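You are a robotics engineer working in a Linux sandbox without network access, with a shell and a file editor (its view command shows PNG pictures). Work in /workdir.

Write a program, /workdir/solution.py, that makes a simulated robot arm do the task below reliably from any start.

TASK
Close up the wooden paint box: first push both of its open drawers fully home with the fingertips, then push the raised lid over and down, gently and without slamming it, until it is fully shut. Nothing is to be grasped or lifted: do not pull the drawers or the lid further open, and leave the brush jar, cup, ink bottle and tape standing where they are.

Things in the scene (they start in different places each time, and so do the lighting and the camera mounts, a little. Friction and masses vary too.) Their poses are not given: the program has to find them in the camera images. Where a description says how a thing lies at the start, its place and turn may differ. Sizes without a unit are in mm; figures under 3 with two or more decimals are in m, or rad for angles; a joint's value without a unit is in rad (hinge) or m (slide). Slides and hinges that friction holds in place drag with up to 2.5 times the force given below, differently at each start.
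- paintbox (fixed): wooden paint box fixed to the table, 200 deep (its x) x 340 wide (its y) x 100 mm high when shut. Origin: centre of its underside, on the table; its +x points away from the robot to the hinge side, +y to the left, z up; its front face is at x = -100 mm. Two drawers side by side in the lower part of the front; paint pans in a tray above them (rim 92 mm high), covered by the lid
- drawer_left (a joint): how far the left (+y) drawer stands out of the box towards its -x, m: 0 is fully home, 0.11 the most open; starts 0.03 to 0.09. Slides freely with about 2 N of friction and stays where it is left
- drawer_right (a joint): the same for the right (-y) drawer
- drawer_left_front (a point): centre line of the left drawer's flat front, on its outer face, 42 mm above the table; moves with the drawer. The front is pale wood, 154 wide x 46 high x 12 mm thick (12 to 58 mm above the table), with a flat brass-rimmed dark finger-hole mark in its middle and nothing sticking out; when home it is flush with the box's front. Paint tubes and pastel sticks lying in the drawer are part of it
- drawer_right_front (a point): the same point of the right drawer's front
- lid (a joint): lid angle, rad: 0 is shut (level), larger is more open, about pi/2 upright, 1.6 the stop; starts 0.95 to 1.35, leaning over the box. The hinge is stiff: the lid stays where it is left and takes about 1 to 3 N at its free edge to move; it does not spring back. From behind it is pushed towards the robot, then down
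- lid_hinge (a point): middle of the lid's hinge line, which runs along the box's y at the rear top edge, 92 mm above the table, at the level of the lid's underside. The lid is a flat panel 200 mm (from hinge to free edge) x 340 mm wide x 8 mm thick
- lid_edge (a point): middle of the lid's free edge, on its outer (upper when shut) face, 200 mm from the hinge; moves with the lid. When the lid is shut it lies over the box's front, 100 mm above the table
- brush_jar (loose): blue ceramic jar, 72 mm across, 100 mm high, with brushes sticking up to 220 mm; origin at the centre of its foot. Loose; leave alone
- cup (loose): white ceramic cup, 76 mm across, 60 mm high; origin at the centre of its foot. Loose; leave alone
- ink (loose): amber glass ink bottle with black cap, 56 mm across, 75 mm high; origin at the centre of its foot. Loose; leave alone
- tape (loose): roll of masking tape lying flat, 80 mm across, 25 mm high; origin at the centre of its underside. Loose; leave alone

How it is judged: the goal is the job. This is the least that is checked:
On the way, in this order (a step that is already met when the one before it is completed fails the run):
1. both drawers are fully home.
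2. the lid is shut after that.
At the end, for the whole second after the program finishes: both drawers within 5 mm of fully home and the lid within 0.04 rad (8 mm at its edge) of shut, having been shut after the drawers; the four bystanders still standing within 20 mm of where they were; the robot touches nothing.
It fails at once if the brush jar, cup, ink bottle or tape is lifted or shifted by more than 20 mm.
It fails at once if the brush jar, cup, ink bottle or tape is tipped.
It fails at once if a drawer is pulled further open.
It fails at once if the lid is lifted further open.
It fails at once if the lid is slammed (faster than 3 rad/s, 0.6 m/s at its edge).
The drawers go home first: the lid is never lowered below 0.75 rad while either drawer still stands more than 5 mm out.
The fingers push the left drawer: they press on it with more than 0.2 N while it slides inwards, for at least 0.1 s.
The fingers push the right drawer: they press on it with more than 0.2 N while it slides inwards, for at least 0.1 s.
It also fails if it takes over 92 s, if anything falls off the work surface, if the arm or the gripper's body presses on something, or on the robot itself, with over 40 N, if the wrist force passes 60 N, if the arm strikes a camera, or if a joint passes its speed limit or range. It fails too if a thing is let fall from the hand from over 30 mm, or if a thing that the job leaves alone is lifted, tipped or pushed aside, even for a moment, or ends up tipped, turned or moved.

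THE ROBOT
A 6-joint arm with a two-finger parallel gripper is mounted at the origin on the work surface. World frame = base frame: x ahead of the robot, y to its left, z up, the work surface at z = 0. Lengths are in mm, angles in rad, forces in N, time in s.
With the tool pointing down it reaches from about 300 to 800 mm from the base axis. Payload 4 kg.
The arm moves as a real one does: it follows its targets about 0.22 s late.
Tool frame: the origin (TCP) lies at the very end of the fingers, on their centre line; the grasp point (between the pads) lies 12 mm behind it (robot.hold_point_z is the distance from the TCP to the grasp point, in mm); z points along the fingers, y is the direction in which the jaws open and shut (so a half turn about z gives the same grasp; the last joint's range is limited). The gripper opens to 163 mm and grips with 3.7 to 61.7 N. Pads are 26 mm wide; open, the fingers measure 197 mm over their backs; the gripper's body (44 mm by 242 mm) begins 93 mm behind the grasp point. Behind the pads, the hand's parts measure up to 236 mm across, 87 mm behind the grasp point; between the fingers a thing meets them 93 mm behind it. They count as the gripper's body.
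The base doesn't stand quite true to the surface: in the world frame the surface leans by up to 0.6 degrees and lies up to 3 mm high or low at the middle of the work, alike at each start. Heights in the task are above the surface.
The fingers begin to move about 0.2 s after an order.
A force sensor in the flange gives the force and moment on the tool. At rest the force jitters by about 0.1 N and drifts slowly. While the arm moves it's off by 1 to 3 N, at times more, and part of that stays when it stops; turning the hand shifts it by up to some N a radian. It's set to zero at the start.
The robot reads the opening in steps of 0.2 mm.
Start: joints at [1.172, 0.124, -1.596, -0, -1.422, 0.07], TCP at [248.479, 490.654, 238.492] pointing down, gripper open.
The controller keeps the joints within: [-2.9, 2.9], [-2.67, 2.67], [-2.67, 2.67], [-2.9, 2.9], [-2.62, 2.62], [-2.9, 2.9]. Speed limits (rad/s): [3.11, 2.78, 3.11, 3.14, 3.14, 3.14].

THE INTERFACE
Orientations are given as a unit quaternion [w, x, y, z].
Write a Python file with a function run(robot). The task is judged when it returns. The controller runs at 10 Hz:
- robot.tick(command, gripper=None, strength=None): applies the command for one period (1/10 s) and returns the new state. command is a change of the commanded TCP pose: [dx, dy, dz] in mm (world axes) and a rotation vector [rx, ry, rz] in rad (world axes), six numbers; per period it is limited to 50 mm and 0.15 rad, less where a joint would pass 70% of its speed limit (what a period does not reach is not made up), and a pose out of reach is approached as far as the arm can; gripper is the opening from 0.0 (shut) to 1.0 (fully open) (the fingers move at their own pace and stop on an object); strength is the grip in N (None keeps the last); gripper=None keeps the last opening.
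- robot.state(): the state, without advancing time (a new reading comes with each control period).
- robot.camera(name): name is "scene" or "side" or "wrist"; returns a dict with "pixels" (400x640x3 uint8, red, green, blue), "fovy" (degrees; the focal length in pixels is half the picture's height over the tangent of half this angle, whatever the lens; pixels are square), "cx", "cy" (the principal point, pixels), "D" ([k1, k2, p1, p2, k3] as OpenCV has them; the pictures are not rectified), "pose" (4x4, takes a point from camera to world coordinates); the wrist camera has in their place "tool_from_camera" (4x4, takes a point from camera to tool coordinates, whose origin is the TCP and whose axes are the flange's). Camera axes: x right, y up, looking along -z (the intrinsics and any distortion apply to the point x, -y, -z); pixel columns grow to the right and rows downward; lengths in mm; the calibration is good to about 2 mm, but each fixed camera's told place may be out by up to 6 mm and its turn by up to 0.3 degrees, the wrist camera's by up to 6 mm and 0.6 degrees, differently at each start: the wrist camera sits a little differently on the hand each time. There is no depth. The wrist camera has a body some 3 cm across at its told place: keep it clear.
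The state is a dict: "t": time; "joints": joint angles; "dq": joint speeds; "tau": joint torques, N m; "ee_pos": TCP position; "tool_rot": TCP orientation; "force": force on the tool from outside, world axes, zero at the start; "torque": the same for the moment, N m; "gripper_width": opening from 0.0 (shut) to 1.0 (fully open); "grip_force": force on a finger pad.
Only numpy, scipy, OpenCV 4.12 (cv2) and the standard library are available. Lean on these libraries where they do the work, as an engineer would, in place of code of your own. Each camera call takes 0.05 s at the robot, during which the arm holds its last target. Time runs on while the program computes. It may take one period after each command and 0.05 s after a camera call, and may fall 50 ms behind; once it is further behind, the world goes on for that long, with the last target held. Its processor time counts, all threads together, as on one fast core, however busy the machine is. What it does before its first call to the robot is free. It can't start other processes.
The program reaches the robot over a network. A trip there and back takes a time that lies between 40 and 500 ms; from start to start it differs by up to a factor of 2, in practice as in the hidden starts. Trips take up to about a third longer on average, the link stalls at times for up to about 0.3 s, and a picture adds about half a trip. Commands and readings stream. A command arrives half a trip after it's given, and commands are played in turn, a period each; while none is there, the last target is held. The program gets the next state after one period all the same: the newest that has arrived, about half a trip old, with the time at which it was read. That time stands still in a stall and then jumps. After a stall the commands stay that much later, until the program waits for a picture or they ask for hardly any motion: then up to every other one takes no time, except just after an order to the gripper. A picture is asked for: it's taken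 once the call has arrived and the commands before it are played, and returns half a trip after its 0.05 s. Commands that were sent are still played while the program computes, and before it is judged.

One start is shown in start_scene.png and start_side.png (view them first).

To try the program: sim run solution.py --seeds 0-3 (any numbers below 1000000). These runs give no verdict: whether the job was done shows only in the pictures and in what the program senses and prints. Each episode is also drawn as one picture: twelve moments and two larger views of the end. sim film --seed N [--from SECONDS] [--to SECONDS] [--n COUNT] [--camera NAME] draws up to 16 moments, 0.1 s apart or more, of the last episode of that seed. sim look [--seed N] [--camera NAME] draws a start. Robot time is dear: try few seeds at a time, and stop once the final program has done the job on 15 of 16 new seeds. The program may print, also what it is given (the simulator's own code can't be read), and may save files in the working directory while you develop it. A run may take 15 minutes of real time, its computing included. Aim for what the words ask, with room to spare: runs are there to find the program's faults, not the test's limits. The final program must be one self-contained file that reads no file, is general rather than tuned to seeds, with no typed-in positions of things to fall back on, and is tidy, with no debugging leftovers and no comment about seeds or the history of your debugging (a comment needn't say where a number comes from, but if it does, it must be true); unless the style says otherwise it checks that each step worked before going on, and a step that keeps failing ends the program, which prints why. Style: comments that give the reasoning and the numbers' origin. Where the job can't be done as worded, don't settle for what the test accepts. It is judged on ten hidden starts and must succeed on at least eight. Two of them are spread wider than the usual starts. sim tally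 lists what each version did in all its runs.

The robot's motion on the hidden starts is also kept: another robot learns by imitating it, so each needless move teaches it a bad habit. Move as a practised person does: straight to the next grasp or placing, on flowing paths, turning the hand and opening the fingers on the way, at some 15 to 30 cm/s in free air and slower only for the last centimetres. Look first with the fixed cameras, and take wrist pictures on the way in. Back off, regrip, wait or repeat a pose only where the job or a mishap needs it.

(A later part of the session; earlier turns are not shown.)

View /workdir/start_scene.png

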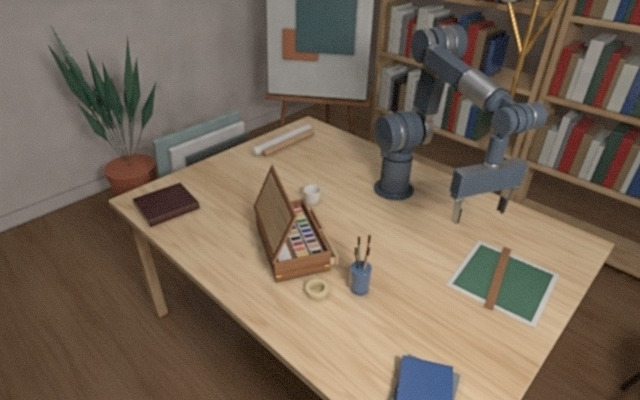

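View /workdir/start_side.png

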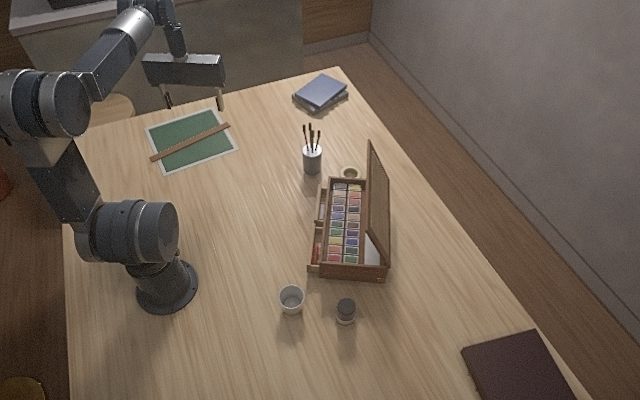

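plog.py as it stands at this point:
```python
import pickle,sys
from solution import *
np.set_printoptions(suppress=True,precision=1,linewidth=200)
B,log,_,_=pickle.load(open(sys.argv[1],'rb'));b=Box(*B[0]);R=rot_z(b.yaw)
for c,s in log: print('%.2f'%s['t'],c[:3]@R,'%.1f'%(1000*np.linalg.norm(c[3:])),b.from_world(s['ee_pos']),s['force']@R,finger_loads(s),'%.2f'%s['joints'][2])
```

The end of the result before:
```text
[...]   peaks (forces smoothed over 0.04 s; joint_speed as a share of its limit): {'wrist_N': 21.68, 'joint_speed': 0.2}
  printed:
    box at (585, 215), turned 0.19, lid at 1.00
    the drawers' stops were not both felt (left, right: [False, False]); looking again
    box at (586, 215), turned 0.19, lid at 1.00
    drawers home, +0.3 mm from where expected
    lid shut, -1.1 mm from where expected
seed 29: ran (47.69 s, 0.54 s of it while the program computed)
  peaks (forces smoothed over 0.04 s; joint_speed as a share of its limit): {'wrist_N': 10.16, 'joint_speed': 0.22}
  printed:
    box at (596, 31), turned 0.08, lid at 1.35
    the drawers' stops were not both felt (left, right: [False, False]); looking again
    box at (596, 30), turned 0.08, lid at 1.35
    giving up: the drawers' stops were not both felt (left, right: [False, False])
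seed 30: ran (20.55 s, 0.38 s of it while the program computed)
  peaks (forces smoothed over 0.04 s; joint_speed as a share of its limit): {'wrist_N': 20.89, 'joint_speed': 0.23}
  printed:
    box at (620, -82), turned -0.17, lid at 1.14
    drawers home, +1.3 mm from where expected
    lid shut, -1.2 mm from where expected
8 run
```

```bash
cd /workdir; ls runs; python3 plog.py runs/595_3*.pkl 2>/dev/null| sed -n '28,70p;180,195p'; python3 plog.py runs/596_3*.pkl 2>/dev/null| sed -n '28,70p;180,195p'; echo; python3 plog.py runs/58[45]_21*.pkl | sed -n '26,75p;180,190p'; echo;  python3 plog.py runs/61[89]_9*.pkl | sed -n '30,160p'
```

View /workdir/pics/film_19_23.png

```text
574_-152.pkl
585_215.pkl
596_30.pkl
602_-180.pkl
611_-79.pkl
618_91.pkl
620_-81.pkl
627_-104.pkl
3.81 [  3.4  -0.  -12.6] 0.0 [-230.    14.8  153.1] [ 1.5 -6.1  2.3] [-1.7 -0.1] -2.36
3.92 [ 6.8 -0.  -8.2] 0.0 [-228.7    6.7  124.9] [ 2.5 -7.6  1.1] [-2.2 -0.5] -2.40
4.02 [10.6 -0.  -4.8] 0.0 [-228.5    2.9  103.3] [ 1.6 -8.1  1.8] [-1.7 -0.2] -2.42
4.10 [12.3  0.  -1.2] 0.0 [-228.6    1.1   85.6] [ 1.5 -8.   1.6] [-1.6 -0.1] -2.44
4.22 [ 9.9 -0.   0. ] 0.0 [-227.2   -0.1   65.8] [ 2.2 -7.5  1.4] [-1.9 -0.4] -2.46
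4.30 [ 9.9 -0.   0. ] 0.0 [-224.4   -0.4   55.1] [ 1.9 -6.8  2.4] [-1.9 -0.4] -2.46
4.42 [9.9 0.  0. ] 0.0 [-219.3   -0.8   43. ] [ 0.7 -6.9  0.7] [-1.1  0.3] -2.45
4.52 [9.9 0.  0. ] 0.0 [-209.8   -0.9   38.3] [ 1.1 -7.3  0.9] [-1.3  0.1] -2.43
4.58 [ 9.9 -0.   0. ] 0.0 [-203.5   -0.9   37. ] [ 1.  -7.7  0.9] [-1.3  0.2] -2.41
4.70 [ 9.9 -0.   0. ] 0.0 [-190.6   -0.9   35.7] [ 0.8 -8.3  0.6] [-1.2  0.3] -2.38
4.82 [ 9.8 -0.   0. ] 0.0 [-179.6   -0.9   35.2] [-2.1 -6.7  4.3] [-1.3  2.6] -2.35
4.92 [7.2 0.  0. ] 0.0 [-169.6   -0.9   35.2] [-1.9 -6.8  3.6] [-1.5  2.7] -2.32
5.01 [ 2.5 -0.   0. ] 0.0 [-160.6   -0.9   35.2] [-2.3 -6.9  3.5] [-1.3  3. ] -2.29
5.12 [0. 0. 0.] 0.0 [-149.9   -0.9   35. ] [-6.5 -6.7  6.8] [2.3 2.9] -2.26
5.21 [0. 0. 0.] 0.0 [-141.9   -0.9   35. ] [-5.8 -6.9  6.7] [1.9 2.6] -2.24
5.33 [0. 0. 0.] 0.0 [-131.9   -0.9   34.9] [-6.  -6.5  6.4] [2.3 2.6] -2.21
5.42 [0. 0. 0.] 0.0 [-126.2   -0.9   34.9] [-4.9 -6.1  7.3] [1.6 2. ] -2.20
5.52 [0. 0. 0.] 0.0 [-123.7   -0.9   34.9] [-4.7 -6.4  6.9] [1.4 2. ] -2.19
5.61 [0. 0. 0.] 0.0 [-122.8   -0.9   34.9] [-5.2 -7.2  5.7] [1.7 2.4] -2.19
5.70 [0. 0. 0.] 0.0 [-122.4   -0.9   34.9] [-5.  -7.   5.4] [1.7 2.3] -2.19
5.82 [0. 0. 0.] 0.0 [-122.2   -0.9   34.9] [-5.2 -6.9  4.9] [1.9 2.4] -2.19
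5.90 [0. 0. 0.] 0.0 [-122.1   -0.9   34.9] [-5.3 -7.   4.7] [2.1 2.3] -2.19
6.03 [0. 0. 0.] 0.0 [-122.1   -0.9   34.9] [-5.2 -6.8  4.9] [2.  2.4] -2.19
6.12 [0. 0. 0.] 0.0 [-122.1   -0.9   34.9] [-5.4 -6.9  5.1] [2.  2.4] -2.19
6.20 [0. 0. 0.] 0.0 [-122.1   -0.9   34.9] [-5.4 -6.7  5. ] [2.1 2.4] -2.19
6.33 [0. 0. 0.] 0.0 [-122.1   -0.9   34.9] [-5.4 -6.8  4.9] [2.  2.6] -2.19
6.37 [0. 0. 0.] 0.0 [-122.1   -0.9   34.9] [-5.2 -7.   5.2] [1.9 2.3] -2.19
6.46 [0. 0. 0.] 0.0 [-122.1   -0.9   34.9] [-5.4 -6.8  5. ] [2.1 2.4] -2.19
6.59 [0. 0. 0.] 0.0 [-122.1   -0.9   34.9] [-5.2 -6.9  5. ] [2.  2.3] -2.19
6.70 [0. 0. 0.] 0.0 [-122.1   -0.9   34.9] [-5.  -6.8  5. ] [1.9 2.2] -2.19
6.82 [0. 0. 0.] 0.0 [-122.1   -0.9   34.9] [-5.3 -6.7  5.1] [2.1 2.3] -2.19
6.90 [0. 0. 0.] 0.0 [-122.1   -0.9   34.9] [-5.2 -7.   5. ] [1.9 2.4] -2.19
6.98 [0. 0. 0.] 0.0 [-122.1   -0.9   34.9] [-5.2 -6.9  5.1] [2.  2.3] -2.19
7.12 [0. 0. 0.] 0.0 [-122.1   -0.9   34.9] [-5.3 -6.9  5. ] [2.  2.4] -2.19
7.22 [0. 0. 0.] 0.0 [-122.1   -0.9   34.9] [-5.3 -7.   4.9] [1.9 2.5] -2.19
7.32 [0. 0. 0.] 0.0 [-122.1   -0.9   34.9] [-5.3 -7.1  5. ] [1.8 2.6] -2.19
7.41 [0. 0. 0.] 0.0 [-122.1   -0.9   34.9] [-5.4 -7.   5.2] [1.9 2.5] -2.19
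7.51 [0. 0. 0.] 0.0 [-122.    -0.9   34.9] [-5.6 -7.   4.9] [2.1 2.6] -2.19
7.62 [0. 0. 0.] 0.0 [-122.1   -0.9   34.9] [-5.4 -6.9  5.1] [2.  2.5] -2.19
7.72 [0. 0. 0.] 0.0 [-122.1   -0.9   34.9] [-5.4 -7.   5.2] [1.9 2.5] -2.19
7.82 [0. 0. 0.] 0.0 [-122.1   -0.9   34.9] [-5.3 -7.1  5. ] [1.9 2.5] -2.19
7.92 [0. 0. 0.] 0.0 [-122.1   -0.9   34.9] [-5.3 -6.9  5.1] [2.  2.4] -2.19
7.99 [0. 0. 0.] 0.0 [-122.1   -0.9   34.9] [-5.5 -6.9  5.1] [2.  2.6] -2.19
19.02 [0. 0. 0.] 0.0 [-122.1   -0.9   34.9] [-5.3 -7.1  5. ] [2.  2.4] -2.19
19.06 [0. 0. 0.] 0.0 [-122.1   -0.9   34.9] [-5.2 -7.   5.1] [1.9 2.4] -2.19
19.23 [0. 0. 0.] 0.0 [-122.1   -0.9   34.9] [-5.5 -7.3  5. ] [2.1 2.5] -2.19
19.32 [0. 0. 0.] 0.0 [-122.1   -0.9   34.9] [-5.3 -6.9  5. ] [1.9 2.4] -2.19
19.42 [0. 0. 0.] 0.0 [-122.1   -0.9   34.9] [-5.4 -7.1  5. ] [2.  2.5] -2.19
19.48 [0. 0. 0.] 0.0 [-122.1   -0.9   34.9] [-5.5 -7.   5.2] [1.9 2.6] -2.19
19.61 [0. 0. 0.] 0.0 [-122.1   -0.9   34.9] [-5.4 -7.2  5.2] [1.9 2.5] -2.19
19.73 [0. 0. 0.] 0.0 [-122.1   -0.9   34.9] [-5.3 -7.3  5. ] [2.  2.4] -2.19
19.82 [0. 0. 0.] 0.0 [-122.1   -0.9   34.9] [-5.3 -7.1  4.9] [1.9 2.6] -2.19
19.92 [0. 0. 0.] 0.0 [-122.1   -0.9   34.9] [-5.2 -7.3  5.2] [1.8 2.4] -2.19
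19.98 [0. 0. 0.] 0.0 [-122.1   -0.9   34.9] [-5.3 -7.1  5.2] [1.9 2.5] -2.19
20.10 [-2.4  0.   0.2] 0.0 [-122.1   -0.9   34.9] [-5.3 -7.2  5.1] [1.9 2.5] -2.19
20.18 [-7.1  0.   0.6] 0.0 [-122.1   -0.9   34.9] [-5.2 -7.2  5.1] [2.  2.3] -2.19
20.29 [-9.7 -0.   0.9] 0.0 [-122.1   -0.9   34.9] [-5.1 -7.2  5.1] [1.8 2.4] -2.19
20.40 [-9.7 -0.   0.9] 0.0 [-122.1   -0.9   34.9] [-5.2 -7.2  5. ] [1.8 2.5] -2.19
20.51 [-9.7  0.   0.9] 0.0 [-122.1   -0.9   35. ] [-3.6 -7.3 -0.8] [1.7 2. ] -2.19

3.53 [ 9.9 -0.   0. ] 0.0 [-227.8    1.1   66.9] [-1.3 -0.5 -0.5] [0.5 0.8] -2.38
3.67 [ 9.8 -0.   0. ] 0.0 [-223.2   -0.2   49. ] [-3.2 -0.2  0.1] [1.3 1.8] -2.38
3.77 [9.8 0.  0. ] 0.0 [-217.4   -0.9   41.3] [-1.9 -0.7 -1. ] [0.8 1.2] -2.36
3.88 [9.8 0.  0. ] 0.0 [-206.1   -1.1   37.6] [-2.9  0.5 -0.3] [1.1 1.8] -2.34
3.98 [ 9.8 -0.   0. ] 0.0 [-195.3   -1.2   36.3] [-2.9 -0.2  0.3] [1.2 1.6] -2.31
4.06 [ 9.8 -0.   0. ] 0.0 [-186.7   -1.5   35.9] [-2.5 -0.1  0.3] [1.  1.4] -2.29
4.18 [9.8 0.  0. ] 0.0 [-174.2   -1.4   35.7] [-6.6 -1.9  2.8] [1.  5.1] -2.26
4.28 [ 7.2 -0.   0. ] 0.0 [-164.6   -1.2   35.7] [-6.6 -4.2  0.7] [0.6 5.8] -2.23
4.33 [ 2.5 -0.   0. ] 0.0 [-158.4   -1.1   35.6] [-6.4 -4.9  1.9] [0.6 5.4] -2.21
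4.47 [0. 0. 0.] 0.0 [-144.7   -1.1   35.4] [-9.2 -3.7  4.3] [3.  5.4] -2.17
4.55 [0. 0. 0.] 0.0 [-137.7   -1.1   35.3] [-9.3 -3.5  3.9] [3.  5.5] -2.16
4.67 [0. 0. 0.] 0.0 [-127.5   -1.1   35.2] [-7.9 -2.7  5.3] [2.2 4.6] -2.13
4.77 [0. 0. 0.] 0.0 [-122.9   -1.1   35.2] [-7.4 -3.1  5.4] [2.  4.3] -2.12
4.86 [0. 0. 0.] 0.0 [-120.7   -1.1   35.2] [-7.7 -2.4  4.8] [2.4 4.5] -2.11
4.97 [0. 0. 0.] 0.0 [-119.8   -1.1   35.2] [-8.4 -2.5  3.3] [2.8 4.9] -2.11
5.08 [ 0.5 -0.   0.1] 0.0 [-119.5   -1.1   35.2] [-8.2 -2.9  2.8] [2.7 4.9] -2.11
5.17 [0.5 0.  0.1] 0.0 [-119.4   -1.1   35.2] [-8.1 -2.9  3.2] [2.8 4.7] -2.11
5.28 [ 0.3 -0.   0. ] 0.4 [-119.3   -1.1   35.2] [-8.1 -2.8  3. ] [2.7 4.8] -2.11
5.38 [0.1 0.  0. ] 0.0 [-119.2   -1.1   35.2] [-8.3 -2.6  2.7] [2.8 4.9] -2.11
5.47 [ 0.1 -0.   0. ] 0.0 [-119.    -1.1   35.2] [-8.  -3.2  2.2] [2.6 4.8] -2.10
5.56 [ 0.2 -0.   0. ] 0.0 [-118.6   -1.1   35.2] [-7.7 -2.9  2.2] [2.6 4.7] -2.10
5.62 [ 0.3 -0.   0.1] 0.0 [-118.4   -1.1   35.2] [-8.  -3.   1.8] [2.8 4.8] -2.10
5.78 [0.2 0.  0. ] 0.1 [-118.1   -1.1   35.2] [-7.8 -3.2  1.8] [2.6 4.8] -2.10
5.87 [0.3 0.  0.1] 0.1 [-117.9   -1.1   35.2] [-8.1 -3.2  1.4] [2.8 4.9] -2.10
5.97 [ 0.1 -0.   0. ] 0.0 [-117.7   -1.1   35.2] [-8.  -3.4  1.2] [2.9 4.8] -2.10
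6.08 [ 0.2 -0.   0. ] 0.1 [-117.5   -1.1   35.3] [-8.1 -3.5  0.8] [2.8 5. ] -2.10
6.17 [ 0.3 -0.   0. ] 0.0 [-117.3   -1.1   35.2] [-7.9 -3.4  0.6] [2.9 4.9] -2.10
6.25 [ 0.2 -0.   0. ] 0.1 [-117.    -1.1   35.3] [-7.7 -3.3  0.7] [2.7 4.8] -2.10
6.35 [0.2 0.  0. ] 0.0 [-116.8   -1.1   35.3] [-7.9 -3.3 -0. ] [2.9 4.9] -2.10
6.47 [ 0.2 -0.   0. ] 0.1 [-116.6   -1.1   35.3] [-8.  -3.3 -0.4] [2.9 5. ] -2.10
6.56 [0.2 0.  0. ] 0.1 [-116.4   -1.1   35.3] [-7.7 -3.4 -0.3] [2.7 4.9] -2.10
6.67 [0.2 0.  0. ] 0.1 [-116.1   -1.1   35.3] [-7.9 -3.3 -0.5] [2.8 5. ] -2.10
6.74 [ 0.2 -0.   0. ] 0.0 [-116.    -1.1   35.3] [-8.  -3.4 -0.8] [3. 5.] -2.10
6.87 [ 0.1 -0.   0. ] 0.0 [-115.7   -1.1   35.3] [-8.  -3.2 -0.9] [3. 5.] -2.10
6.97 [0.3 0.  0. ] 0.0 [-115.5   -1.1   35.3] [-7.9 -3.7 -1.3] [2.9 5.1] -2.10
7.03 [0.2 0.  0. ] 0.0 [-115.3   -1.1   35.3] [-8.1 -3.2 -1.4] [3.  5.2] -2.10
7.17 [ 0.1 -0.   0. ] 0.0 [-115.    -1.1   35.3] [-7.9 -3.6 -1.3] [2.9 5.1] -2.09
7.28 [0.3 0.  0.1] 0.0 [-114.8   -1.1   35.3] [-7.7 -3.6 -1.4] [2.9 5. ] -2.09
7.38 [ 0.2 -0.   0. ] 0.1 [-114.6   -1.1   35.3] [-8.  -3.5 -1.8] [3.  5.2] -2.09
7.47 [0.2 0.  0. ] 0.0 [-114.4   -1.1   35.3] [-7.9 -3.7 -2.1] [3.  5.2] -2.09
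7.55 [ 0.2 -0.   0. ] 0.0 [-114.3   -1.1   35.3] [-8.1 -3.9 -2.2] [3.  5.3] -2.09
7.67 [0.2 0.  0. ] 0.0 [-114.    -1.1   35.4] [-8.4 -4.  -2.5] [3.1 5.6] -2.09
7.72 [0.3 0.  0. ] 0.0 [-113.9   -1.    35.4] [-8.4 -3.8 -2.5] [3.1 5.5] -2.09
7.83 [ 0.1 -0.   0. ] 0.0 [-113.6   -1.    35.4] [-8.2 -3.6 -2.8] [3.2 5.4] -2.09
7.97 [0.2 0.  0. ] 0.0 [-113.4   -1.    35.4] [-8.3 -3.5 -2.7] [3.2 5.5] -2.09
8.04 [ 0.3 -0.   0. ] 0.0 [-113.3   -1.    35.4] [-8.1 -3.6 -3.1] [3.1 5.5] -2.09
8.18 [0.1 0.  0. ] 0.0 [-113.1   -1.    35.4] [-8.3 -3.2 -3.6] [3.2 5.6] -2.09
8.27 [ 0.2 -0.   0. ] 0.0 [-112.9   -1.    35.4] [-8.2 -3.1 -3.7] [3.1 5.6] -2.09
8.34 [0.1 0.  0. ] 0.0 [-112.8   -1.    35.4] [-8.2 -3.1 -3.9] [3.2 5.6] -2.09
8.47 [0.1 0.  0. ] 0.0 [-112.6   -1.1   35.4] [-8.3 -3.3 -4.2] [3.2 5.7] -2.09
18.98 [0. 0. 0.] 0.0 [-112.3   -1.1   35.4] [-13.4  -3.3  -0.4] [6.  7.3] -2.08
19.07 [0. 0. 0.] 0.0 [-112.3   -1.1   35.4] [-13.3  -3.3  -0.3] [5.9 7.2] -2.08
19.18 [0. 0. 0.] 0.0 [-112.3   -1.1   35.4] [-13.1  -3.4  -0.3] [5.8 7.1] -2.08
19.27 [0. 0. 0.] 0.0 [-112.3   -1.1   35.4] [-13.1  -3.2  -0.5] [5.9 7.2] -2.08
19.38 [0. 0. 0.] 0.0 [-112.3   -1.1   35.4] [-13.   -3.2  -0.5] [5.8 7.1] -2.08
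19.48 [-2.4  0.   0.2] 0.0 [-112.3   -1.1   35.4] [-13.2  -3.3  -0.5] [5.9 7.2] -2.08
19.58 [-7.  -0.   0.6] 0.0 [-112.3   -1.1   35.4] [-13.3  -3.5  -0.5] [6.  7.2] -2.08
19.66 [-9.6  0.   0.8] 0.0 [-112.3   -1.1   35.4] [-13.2  -3.4  -0.3] [5.9 7.3] -2.08
19.77 [-9.7 -0.   0.8] 0.1 [-112.3   -1.1   35.4] [-13.   -3.6  -0.5] [5.8 7.1] -2.08
19.88 [-9.7  0.   0.8] 0.1 [-112.5   -1.1   35.8] [-4.   0.1 -2.4] [2.1 2.2] -2.09
19.98 [-9.7 -0.   0.8] 0.1 [-114.8   -1.2   37.7] [-1.1 -0.3 -1.1] [0.4 0.9] -2.10

3.72 [12.8 -0.  -1.7] 0.0 [-227.4   -0.2   66.4] [ 1.   1.9 -0.3] [-0.8 -0.1] -2.37
3.81 [10.1 -0.  -0. ] 0.0 [-224.6   -0.5   54.2] [ 1.   2.1 -0.3] [-0.7 -0.2] -2.37
3.88 [10.  0.  0.] 0.0 [-221.9   -0.8   45.8] [ 0.9  1.9 -0.5] [-0.7 -0.1] -2.37
3.99 [10.  0.  0.] 0.0 [-212.6   -1.8   39.3] [ 0.5  1.8 -0.8] [-0.5  0.2] -2.34
4.11 [10.  0.  0.] 0.0 [-200.1   -2.5   36.7] [ 0.3  1.9 -0.3] [-0.3  0.1] -2.31
4.17 [10.  0.  0.] 0.0 [-193.1   -2.6   36.1] [ 0.1  1.5 -0.2] [-0.3  0.2] -2.29
4.31 [10.  0.  0.] 0.0 [-179.9   -2.5   35.5] [-2.6  1.1  1.3] [2.2 0.2] -2.26
4.42 [10.  0.  0.] 0.0 [-168.5   -2.2   35.6] [-2.2 -1.2 -1.4] [2.2 0.2] -2.23
4.51 [ 7.4 -0.   0. ] 0.0 [-158.3   -1.5   35.6] [-4.2 -3.1 -0.2] [1.6 2.5] -2.20
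4.60 [2.6 0.  0. ] 0.0 [-148.8   -1.1   35.4] [-5.  -3.3  2.2] [1.7 2.8] -2.18
4.72 [0. 0. 0.] 0.0 [-137.3   -1.    35.3] [-4.6 -3.4  1.9] [1.7 2.5] -2.14
4.82 [0. 0. 0.] 0.0 [-128.9   -0.9   35.2] [-3.9 -3.2  1.9] [1.4 2.1] -2.12
4.92 [0. 0. 0.] 0.0 [-123.3   -0.9   35.1] [-3.4 -2.2  2.4] [1.  1.9] -2.11
5.01 [0. 0. 0.] 0.0 [-120.9   -0.8   35. ] [-3.2 -2.4  2.5] [0.9 1.9] -2.10
5.10 [ 0. -0.  0.] 0.1 [-120.    -0.8   35. ] [-3.7 -2.3  1. ] [1.2 2.3] -2.10
5.18 [0.4 0.  0.1] 0.9 [-119.7   -0.8   35.1] [-4.  -2.3  0.2] [1.4 2.5] -2.10
5.28 [ 0.4 -0.   0.1] 0.9 [-119.4   -0.8   35.1] [-3.8 -2.6  0.1] [1.4 2.3] -2.10
5.41 [0.3 0.  0.1] 1.6 [-119.3   -0.8   35.1] [-3.7 -2.7 -0.1] [1.3 2.3] -2.10
5.52 [ 0.1 -0.   0. ] 0.2 [-119.1   -0.8   35.1] [-3.8 -2.4 -0.7] [1.4 2.4] -2.09
5.59 [0.2 0.  0. ] 0.5 [-118.8   -0.8   35.1] [-3.7 -2.5 -1.1] [1.6 2.3] -2.09
5.70 [ 0.2 -0.   0. ] 0.6 [-118.4   -0.8   35.1] [-3.8 -2.5 -1.6] [1.5 2.5] -2.09
5.82 [ 0.4 -0.   0.1] 1.0 [-118.1   -0.8   35.1] [-3.7 -2.4 -1.7] [1.6 2.3] -2.09
5.92 [0.3 0.  0.1] 0.8 [-117.9   -0.8   35.1] [-3.8 -2.1 -1.5] [1.8 2.2] -2.09
6.00 [0.2 0.  0. ] 0.6 [-117.7   -0.7   35.1] [-4.2 -2.4 -2.1] [2.  2.5] -2.09
6.11 [ 0.2 -0.   0. ] 0.5 [-117.3   -0.7   35.2] [-3.9 -2.3 -2.1] [1.9 2.3] -2.09
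6.19 [0.3 0.  0.1] 0.8 [-117.1   -0.7   35.2] [-4.  -2.3 -2.4] [2.1 2.3] -2.09
6.31 [ 0.3 -0.   0. ] 0.6 [-116.7   -0.7   35.2] [-3.7 -2.1 -2.6] [1.8 2.3] -2.09
6.41 [0.3 0.  0.1] 0.8 [-116.5   -0.7   35.2] [-3.9 -2.  -2.6] [2.  2.3] -2.09
6.50 [ 0.3 -0.   0. ] 0.6 [-116.2   -0.7   35.2] [-4.2 -1.7 -3.1] [2.  2.6] -2.09
6.62 [0.2 0.  0. ] 0.6 [-115.9   -0.7   35.3] [-3.8 -1.7 -2.8] [1.8 2.4] -2.09
6.71 [ 0.4 -0.   0.1] 0.8 [-115.6   -0.6   35.3] [-3.9 -1.4 -3.2] [2.1 2.3] -2.09
6.79 [ 0.3 -0.   0. ] 0.6 [-115.3   -0.6   35.3] [-4.  -1.3 -3.6] [2.1 2.5] -2.09
6.90 [0.3 0.  0. ] 0.6 [-115.    -0.6   35.3] [-3.8 -1.4 -3.9] [2.  2.3] -2.08
6.92 [ 0.3 -0.   0.1] 0.7 [-114.9   -0.6   35.3] [-3.7 -1.4 -3.8] [2.  2.3] -2.08
7.12 [ 0.1 -0.   0. ] 0.2 [-114.3   -0.6   35.4] [-4.  -0.9 -4.1] [2.1 2.5] -2.08
7.21 [ 0.5 -0.   0.1] 0.0 [-114.1   -0.6   35.4] [-3.8 -0.9 -4. ] [2.  2.4] -2.08
7.31 [0.3 0.  0.1] 1.7 [-114.    -0.6   35.4] [-3.7 -0.8 -4.3] [1.9 2.5] -2.08
7.38 [0.1 0.  0. ] 0.4 [-113.9   -0.6   35.4] [-3.6 -0.8 -4.2] [1.9 2.4] -2.08
7.50 [0.1 0.  0. ] 0.4 [-113.5   -0.5   35.5] [-3.7 -0.4 -4.6] [2.  2.5] -2.08
7.61 [ 0.4 -0.   0.1] 0.6 [-113.1   -0.5   35.6] [-3.6 -0.9 -4.3] [1.8 2.5] -2.08
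7.71 [0.4 0.  0.1] 0.6 [-112.6   -0.4   35.7] [-3.8 -1.1 -4.4] [1.9 2.6] -2.08
7.82 [ 0.4 -0.   0.1] 0.6 [-112.3   -0.3   35.9] [-4.1 -0.7 -4.6] [2.  2.8] -2.08
7.89 [0.4 0.  0.1] 0.7 [-112.1   -0.2   35.9] [-3.8 -0.9 -4.4] [2.1 2.5] -2.08
7.99 [ 0.2 -0.   0. ] 0.4 [-111.8   -0.2   36. ] [-3.7 -0.5 -4.8] [1.9 2.6] -2.08
8.12 [0.3 0.  0.1] 0.5 [-111.3   -0.2   36. ] [-3.9 -0.5 -4.8] [2.2 2.5] -2.07
8.22 [ 0.5 -0.   0.1] 0.5 [-111.2   -0.1   36. ] [-6.2 -2.1 -3.6] [4.2 2.5] -2.07
8.28 [0.1 0.  0. ] 0.0 [-111.2   -0.2   36. ] [-7.2 -2.  -2.3] [5.1 2.4] -2.07
8.41 [ 0. -0.  0.] 0.1 [-111.1   -0.2   36. ] [-8.7 -1.4 -1.4] [6.5 2.3] -2.07
8.52 [0. 0. 0.] 0.1 [-111.1   -0.2   35.9] [-10.2  -1.   -0.1] [8.  2.1] -2.07
8.61 [-0.6 -0.  -0.1] 8.0 [-111.1   -0.2   35.9] [-11.2  -1.2   1. ] [8.9 1.9] -2.07
8.72 [0. 0. 0.] 0.2 [-111.1   -0.2   35.9] [-11.5  -1.3   1.5] [9.2 1.8] -2.07
8.80 [0. 0. 0.] 0.0 [-111.1   -0.2   35.9] [-11.4  -1.3   1.5] [9.2 1.8] -2.07
8.88 [ 0. -0.  0.] 0.1 [-111.    -0.2   35.9] [-9.8 -1.8  0.9] [7.7 1.8] -2.07
9.02 [ 0. -0.  0.] 0.6 [-110.9   -0.2   36. ] [-6.2 -2.1 -1. ] [4.  2.3] -2.07
9.11 [0.1 0.  0. ] 1.9 [-110.9   -0.2   36. ] [-5.2 -2.1 -1.3] [2.9 2.4] -2.07
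9.19 [0. 0. 0.] 0.7 [-110.9   -0.2   36. ] [-4.5 -2.1 -1.4] [2.4 2.3] -2.07
9.32 [-0. -0. -0.] 0.4 [-110.9   -0.2   36. ] [-3.7 -1.9 -2.1] [1.4 2.6] -2.07
9.42 [0. 0. 0.] 0.6 [-110.9   -0.2   36. ] [-2.9 -1.6 -2.1] [0.6 2.6] -2.07
9.52 [ 0. -0.  0.] 0.7 [-110.7   -0.2   36.1] [-3.4 -1.7 -2.8] [1.1 2.7] -2.07
9.59 [0.1 0.  0. ] 1.6 [-110.6   -0.    36.2] [-4.2 -2.8 -3.3] [2.  2.6] -2.07
9.68 [ 0.1 -0.   0. ] 1.4 [-110.5   -0.    36.2] [-3.9 -2.3 -2.9] [1.7 2.6] -2.07
9.82 [0. 0. 0.] 0.5 [-110.5    0.    36.3] [-3.4 -1.7 -3.5] [1.4 2.5] -2.07
9.91 [ 0.1 -0.   0. ] 1.1 [-110.4    0.1   36.3] [-3.6 -1.1 -3.9] [1.5 2.7] -2.07
10.02 [0.1 0.  0. ] 1.1 [-110.2    0.1   36.4] [-3.6 -1.  -4.3] [1.6 2.7] -2.07
10.12 [ 0.1 -0.   0. ] 1.4 [-110.1    0.1   36.5] [-3.5 -1.  -4.2] [1.8 2.4] -2.07
10.18 [ 0.1 -0.   0. ] 1.2 [-110.1    0.2   36.5] [-4.  -0.5 -4.4] [2.  2.7] -2.07
10.32 [0.1 0.  0. ] 0.8 [-109.9    0.2   36.5] [-4.4 -1.2 -4.1] [2.1 3. ] -2.07
10.40 [ 0.1 -0.   0. ] 1.5 [-109.8    0.1   36.6] [-4.3 -1.2 -3.9] [2.3 2.7] -2.07
10.52 [0.1 0.  0. ] 1.2 [-109.7    0.1   36.6] [-4.5 -1.4 -3.7] [2.3 2.8] -2.07
10.61 [ 0.1 -0.   0. ] 1.4 [-109.6    0.1   36.6] [-4.7 -1.2 -3.6] [2.3 2.9] -2.07
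10.72 [0.1 0.  0. ] 0.9 [-109.5    0.1   36.6] [-5.  -1.6 -3.8] [2.7 2.8] -2.07
10.80 [ 0.1 -0.   0. ] 1.5 [-109.4    0.1   36.6] [-4.6 -1.5 -3.6] [2.4 2.8] -2.07
10.92 [ 0.1 -0.   0. ] 1.1 [-109.2    0.1   36.6] [-4.4 -1.6 -3.6] [2.5 2.5] -2.07
11.02 [ 0.1 -0.   0. ] 1.6 [-109.1    0.1   36.6] [-4.6 -1.6 -3.3] [2.6 2.6] -2.07
11.12 [0.1 0.  0. ] 1.3 [-109.     0.1   36.6] [-6.2 -1.6 -2.4] [2.3 4.2] -2.07
11.21 [ 0.1 -0.   0. ] 0.7 [-109.     0.1   36.6] [-7.4 -1.6 -1.7] [1.6 6. ] -2.07
11.31 [0. 0. 0.] 0.3 [-109.     0.1   36.6] [-9.1 -1.5 -0.1] [1.  7.9] -2.07
11.42 [-1.7 -0.   1.7] 0.0 [-109.     0.1   36.5] [-11.   -0.9   1.4] [ 0.6 10. ] -2.06
11.48 [-5.   0.   5.2] 0.0 [-109.     0.1   36.5] [-10.6  -0.4   1.5] [-0.2 10.3] -2.06
11.61 [-6.4 -0.  10.1] 0.1 [-109.     0.1   36.5] [-10.1  -0.1   0.5] [-0.9 10.8] -2.06
11.70 [-3.4  0.  13.5] 0.2 [-109.2    0.1   36.8] [-5.7  0.2 -7.4] [-1.2  8.1] -2.06
11.82 [ 0.7  0.  16.2] 0.3 [-109.8    0.2   41.6] [ 1.1  0.9 -1.9] [-1.2  0.4] -2.07
11.88 [ 2.6 -0.  20.7] 0.5 [-111.3    0.3   46.2] [ 1.7  1.6 -0.8] [-1.1 -0.4] -2.07
12.01 [ 4.9 -0.  24.5] 0.8 [-117.8    0.8   60.8] [ 1.   1.8 -1. ] [-0.8 -0.1] -2.08
12.07 [ 7.  -0.  24.5] 1.0 [-120.1    0.9   69.6] [ 0.8  1.4 -1. ] [-0.6 -0.1] -2.08
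12.21 [ 9.   0.  23.8] 1.2 [-122.4    1.1   89.5] [ 0.7  2.  -1.3] [-0.5  0.1] -2.07
12.31 [10.7 -0.  23.1] 1.3 [-118.9    0.8  110.5] [ 0.8  2.5 -0.1] [-0.8 -0.1] -2.04
12.38 [11.  0. 23.] 1.3 [-115.2    0.5  126.1] [ 0.4  2.3 -1.3] [-0.4  0.2] -2.02
12.51 [10.9 -0.  22.8] 1.3 [-105.4    0.3  157.9] [ 0.9  1.7 -1.1] [-0.7 -0. ] -1.96
12.62 [10.1  0.  19.2] 1.1 [-95.2   0.3 184.6] [0.4 2.  0.1] [-0.6  0.2] -1.90
12.70 [11.9  0.  13.9] 0.9 [-86.6   0.3 204.7] [0.5 1.4 0.1] [-0.5 -0. ] -1.85
12.80 [14.2 -0.   9.5] 0.8 [-76.1   0.2 227.6] [ 1.9  1.  -1.1] [-1.  -0.6] -1.79
12.90 [17.1  0.   5.5] 0.7 [-65.5   0.2 248.6] [ 0.1  1.9 -0.5] [-0.2  0.3] -1.73
13.02 [20.8 -0.   1.3] 0.7 [-52.5   0.2 269.1] [ 0.5  1.5 -1.4] [-0.5  0.2] -1.66
13.08 [19.9  0.   0. ] 0.5 [-44.1   0.2 278.4] [0.2 2.  0.7] [-0.5  0.2] -1.63
13.19 [15.   0.  -1.4] 0.3 [-28.5   0.2 289.4] [0.6 1.8 0.8] [-0.7 -0. ] -1.56
13.32 [ 9.5 -0.  -4.6] 0.2 [ -6.6   0.2 296.2] [-0.4  1.7 -0. ] [-0.3  0.7] -1.49
13.40 [ 5.   0.  -7.4] 0.1 [  9.1   0.2 297.7] [ 0.9  1.  -0.2] [-0.7 -0.1] -1.43
13.51 [  1.1   0.  -10.9] 0.1 [ 27.6   0.1 297. ] [1.8 1.6 0.2] [-1.2 -0.6] -1.38
13.61 [-1.4  0.  -8.4] 0.0 [ 40.7   0.1 293.9] [ 0.9  2.  -0.2] [-0.7 -0.2] -1.34
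13.72 [-4.  -0.  -5.8] 0.0 [ 48.8   0.2 287.4] [0.9 1.3 0.7] [-0.8 -0.3] -1.32
13.80 [-10.1  -0.   -6. ] 0.0 [ 53.2   0.2 280.6] [1.2 1.1 0.5] [-0.9 -0.4] -1.31
13.88 [-12.3  -0.   -6.1] 0.0 [ 56.    0.3 275. ] [1.  1.  0.9] [-0.8 -0.3] -1.32
14.01 [-11.8  -0.   -7.1] 0.0 [ 53.9   0.4 263.8] [0.6 1.5 0.7] [-0.6 -0.1] -1.34
14.11 [-11.1  -0.   -8. ] 0.0 [ 47.3   0.7 254.5] [1.4 1.  0.4] [-1.  -0.4] -1.37
14.22 [-10.5   0.   -8.8] 0.0 [ 37.    1.3 247.9] [ 2.4  1.9 -0.5] [-1.5 -0.8] -1.42
14.31 [-9.7  0.  -9.7] 0.0 [ 27.3   1.8 242.8] [2.4 2.  0.8] [-1.6 -0.9] -1.46
14.39 [ -9.   -0.  -10.4] 0.0 [ 18.9   2.  237.6] [ 5.  -0.4  2. ] [-2.5 -2.7] -1.50
14.52 [ -8.    0.  -11.1] 0.0 [  5.7   2.6 228. ] [ 3.4 -0.4  1.3] [-2.7 -0.9] -1.56
14.59 [ -7.2   0.  -11.7] 0.0 [ -2.    2.7 221.2] [ 3.4 -0.5  1.9] [-2.8 -0.9] -1.59
14.72 [ -6.2  -0.  -12.3] 0.0 [-14.1   2.6 209. ] [2.1 0.6 2.4] [-2.  -0.5] -1.64
14.80 [ -5.2   0.  -12.7] 0.0 [-21.4   2.6 200.2] [1.8 1.  2. ] [-1.8 -0.3] -1.67
14.91 [ -4.2   0.  -13.1] 0.0 [-30.1   2.5 188.1] [2.4 1.1 2.6] [-2.  -0.8] -1.72
15.01 [ -3.1   0.  -13.4] 0.0 [-37.1   2.5 176.3] [1.  3.1 2.7] [-1.2 -0.3] -1.75
15.12 [ -1.9  -0.  -11.8] 0.0 [-43.6   2.4 162.9] [2.  2.5 2.8] [-1.7 -0.8] -1.78
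15.21 [-1.   0.  -7.1] 0.0 [-48.1   2.  151.2] [1.1 2.7 2.4] [-1.2 -0.3] -1.81
15.32 [-0.3  0.  -2.4] 0.0 [-51.9   1.4 138.4] [0.4 3.  2.5] [-0.8 -0. ] -1.84
15.38 [0. 0. 0.] 0.0 [-53.6   1.  131.4] [0.9 2.7 2. ] [-1.2 -0.1] -1.85
15.52 [0. 0. 0.] 0.0 [-56.7   0.5 116.2] [2.8 2.6 1.9] [-2.6 -0.5] -1.87
15.60 [0. 0. 0.] 0.0 [-57.8   0.2 110.7] [3.  2.1 1. ] [-2.8 -0.3] -1.87
15.69 [0. 0. 0.] 0.0 [-58.2   0.2 108. ] [2.6 2.3 1.1] [-2.4 -0.4] -1.88
15.82 [0. 0. 0.] 0.0 [-58.2   0.2 107.1] [1.8 1.8 1.5] [-1.6 -0.4] -1.88
15.90 [ 0.   0.  -0.5] 0.0 [-58.2   0.2 106.8] [1.7 1.4 1.4] [-1.6 -0.3] -1.88
16.02 [ 0.   0.  -0.3] 0.0 [-58.3   0.2 106.6] [1.9 1.7 1.3] [-1.9 -0.2] -1.88
16.09 [ 0.   0.  -0.3] 0.0 [-58.3   0.2 106.4] [1.9 1.2 1.6] [-1.9 -0.3] -1.88
16.22 [ 0.   0.  -0.2] 0.0 [-58.4   0.3 105.8] [2.4 1.  1.4] [-2.4 -0.2] -1.88
16.31 [ 0.   0.  -0.5] 0.0 [-58.5   0.3 105.4] [2.4 1.2 1.1] [-2.4 -0.2] -1.88
16.41 [ 0.   0.  -0.5] 0.0 [-58.6   0.3 105. ] [2.5 1.1 0.8] [-2.5 -0.1] -1.88
16.51 [ 0.   0.  -0.4] 0.0 [-58.7   0.3 104.7] [2.7 1.1 1.1] [-2.4 -0.4] -1.88
16.60 [ 0.   0.  -0.3] 0.0 [-58.7   0.3 104.4] [2.4 0.8 1.3] [-2.3 -0.3] -1.88
16.72 [ 0.   0.  -0.3] 0.0 [-58.7   0.3 103.9] [2.2 0.8 1.3] [-2.1 -0.3] -1.88
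```

```text
The path /workdir/pics/film_19_23.png does not exist. Please provide a valid path.
```

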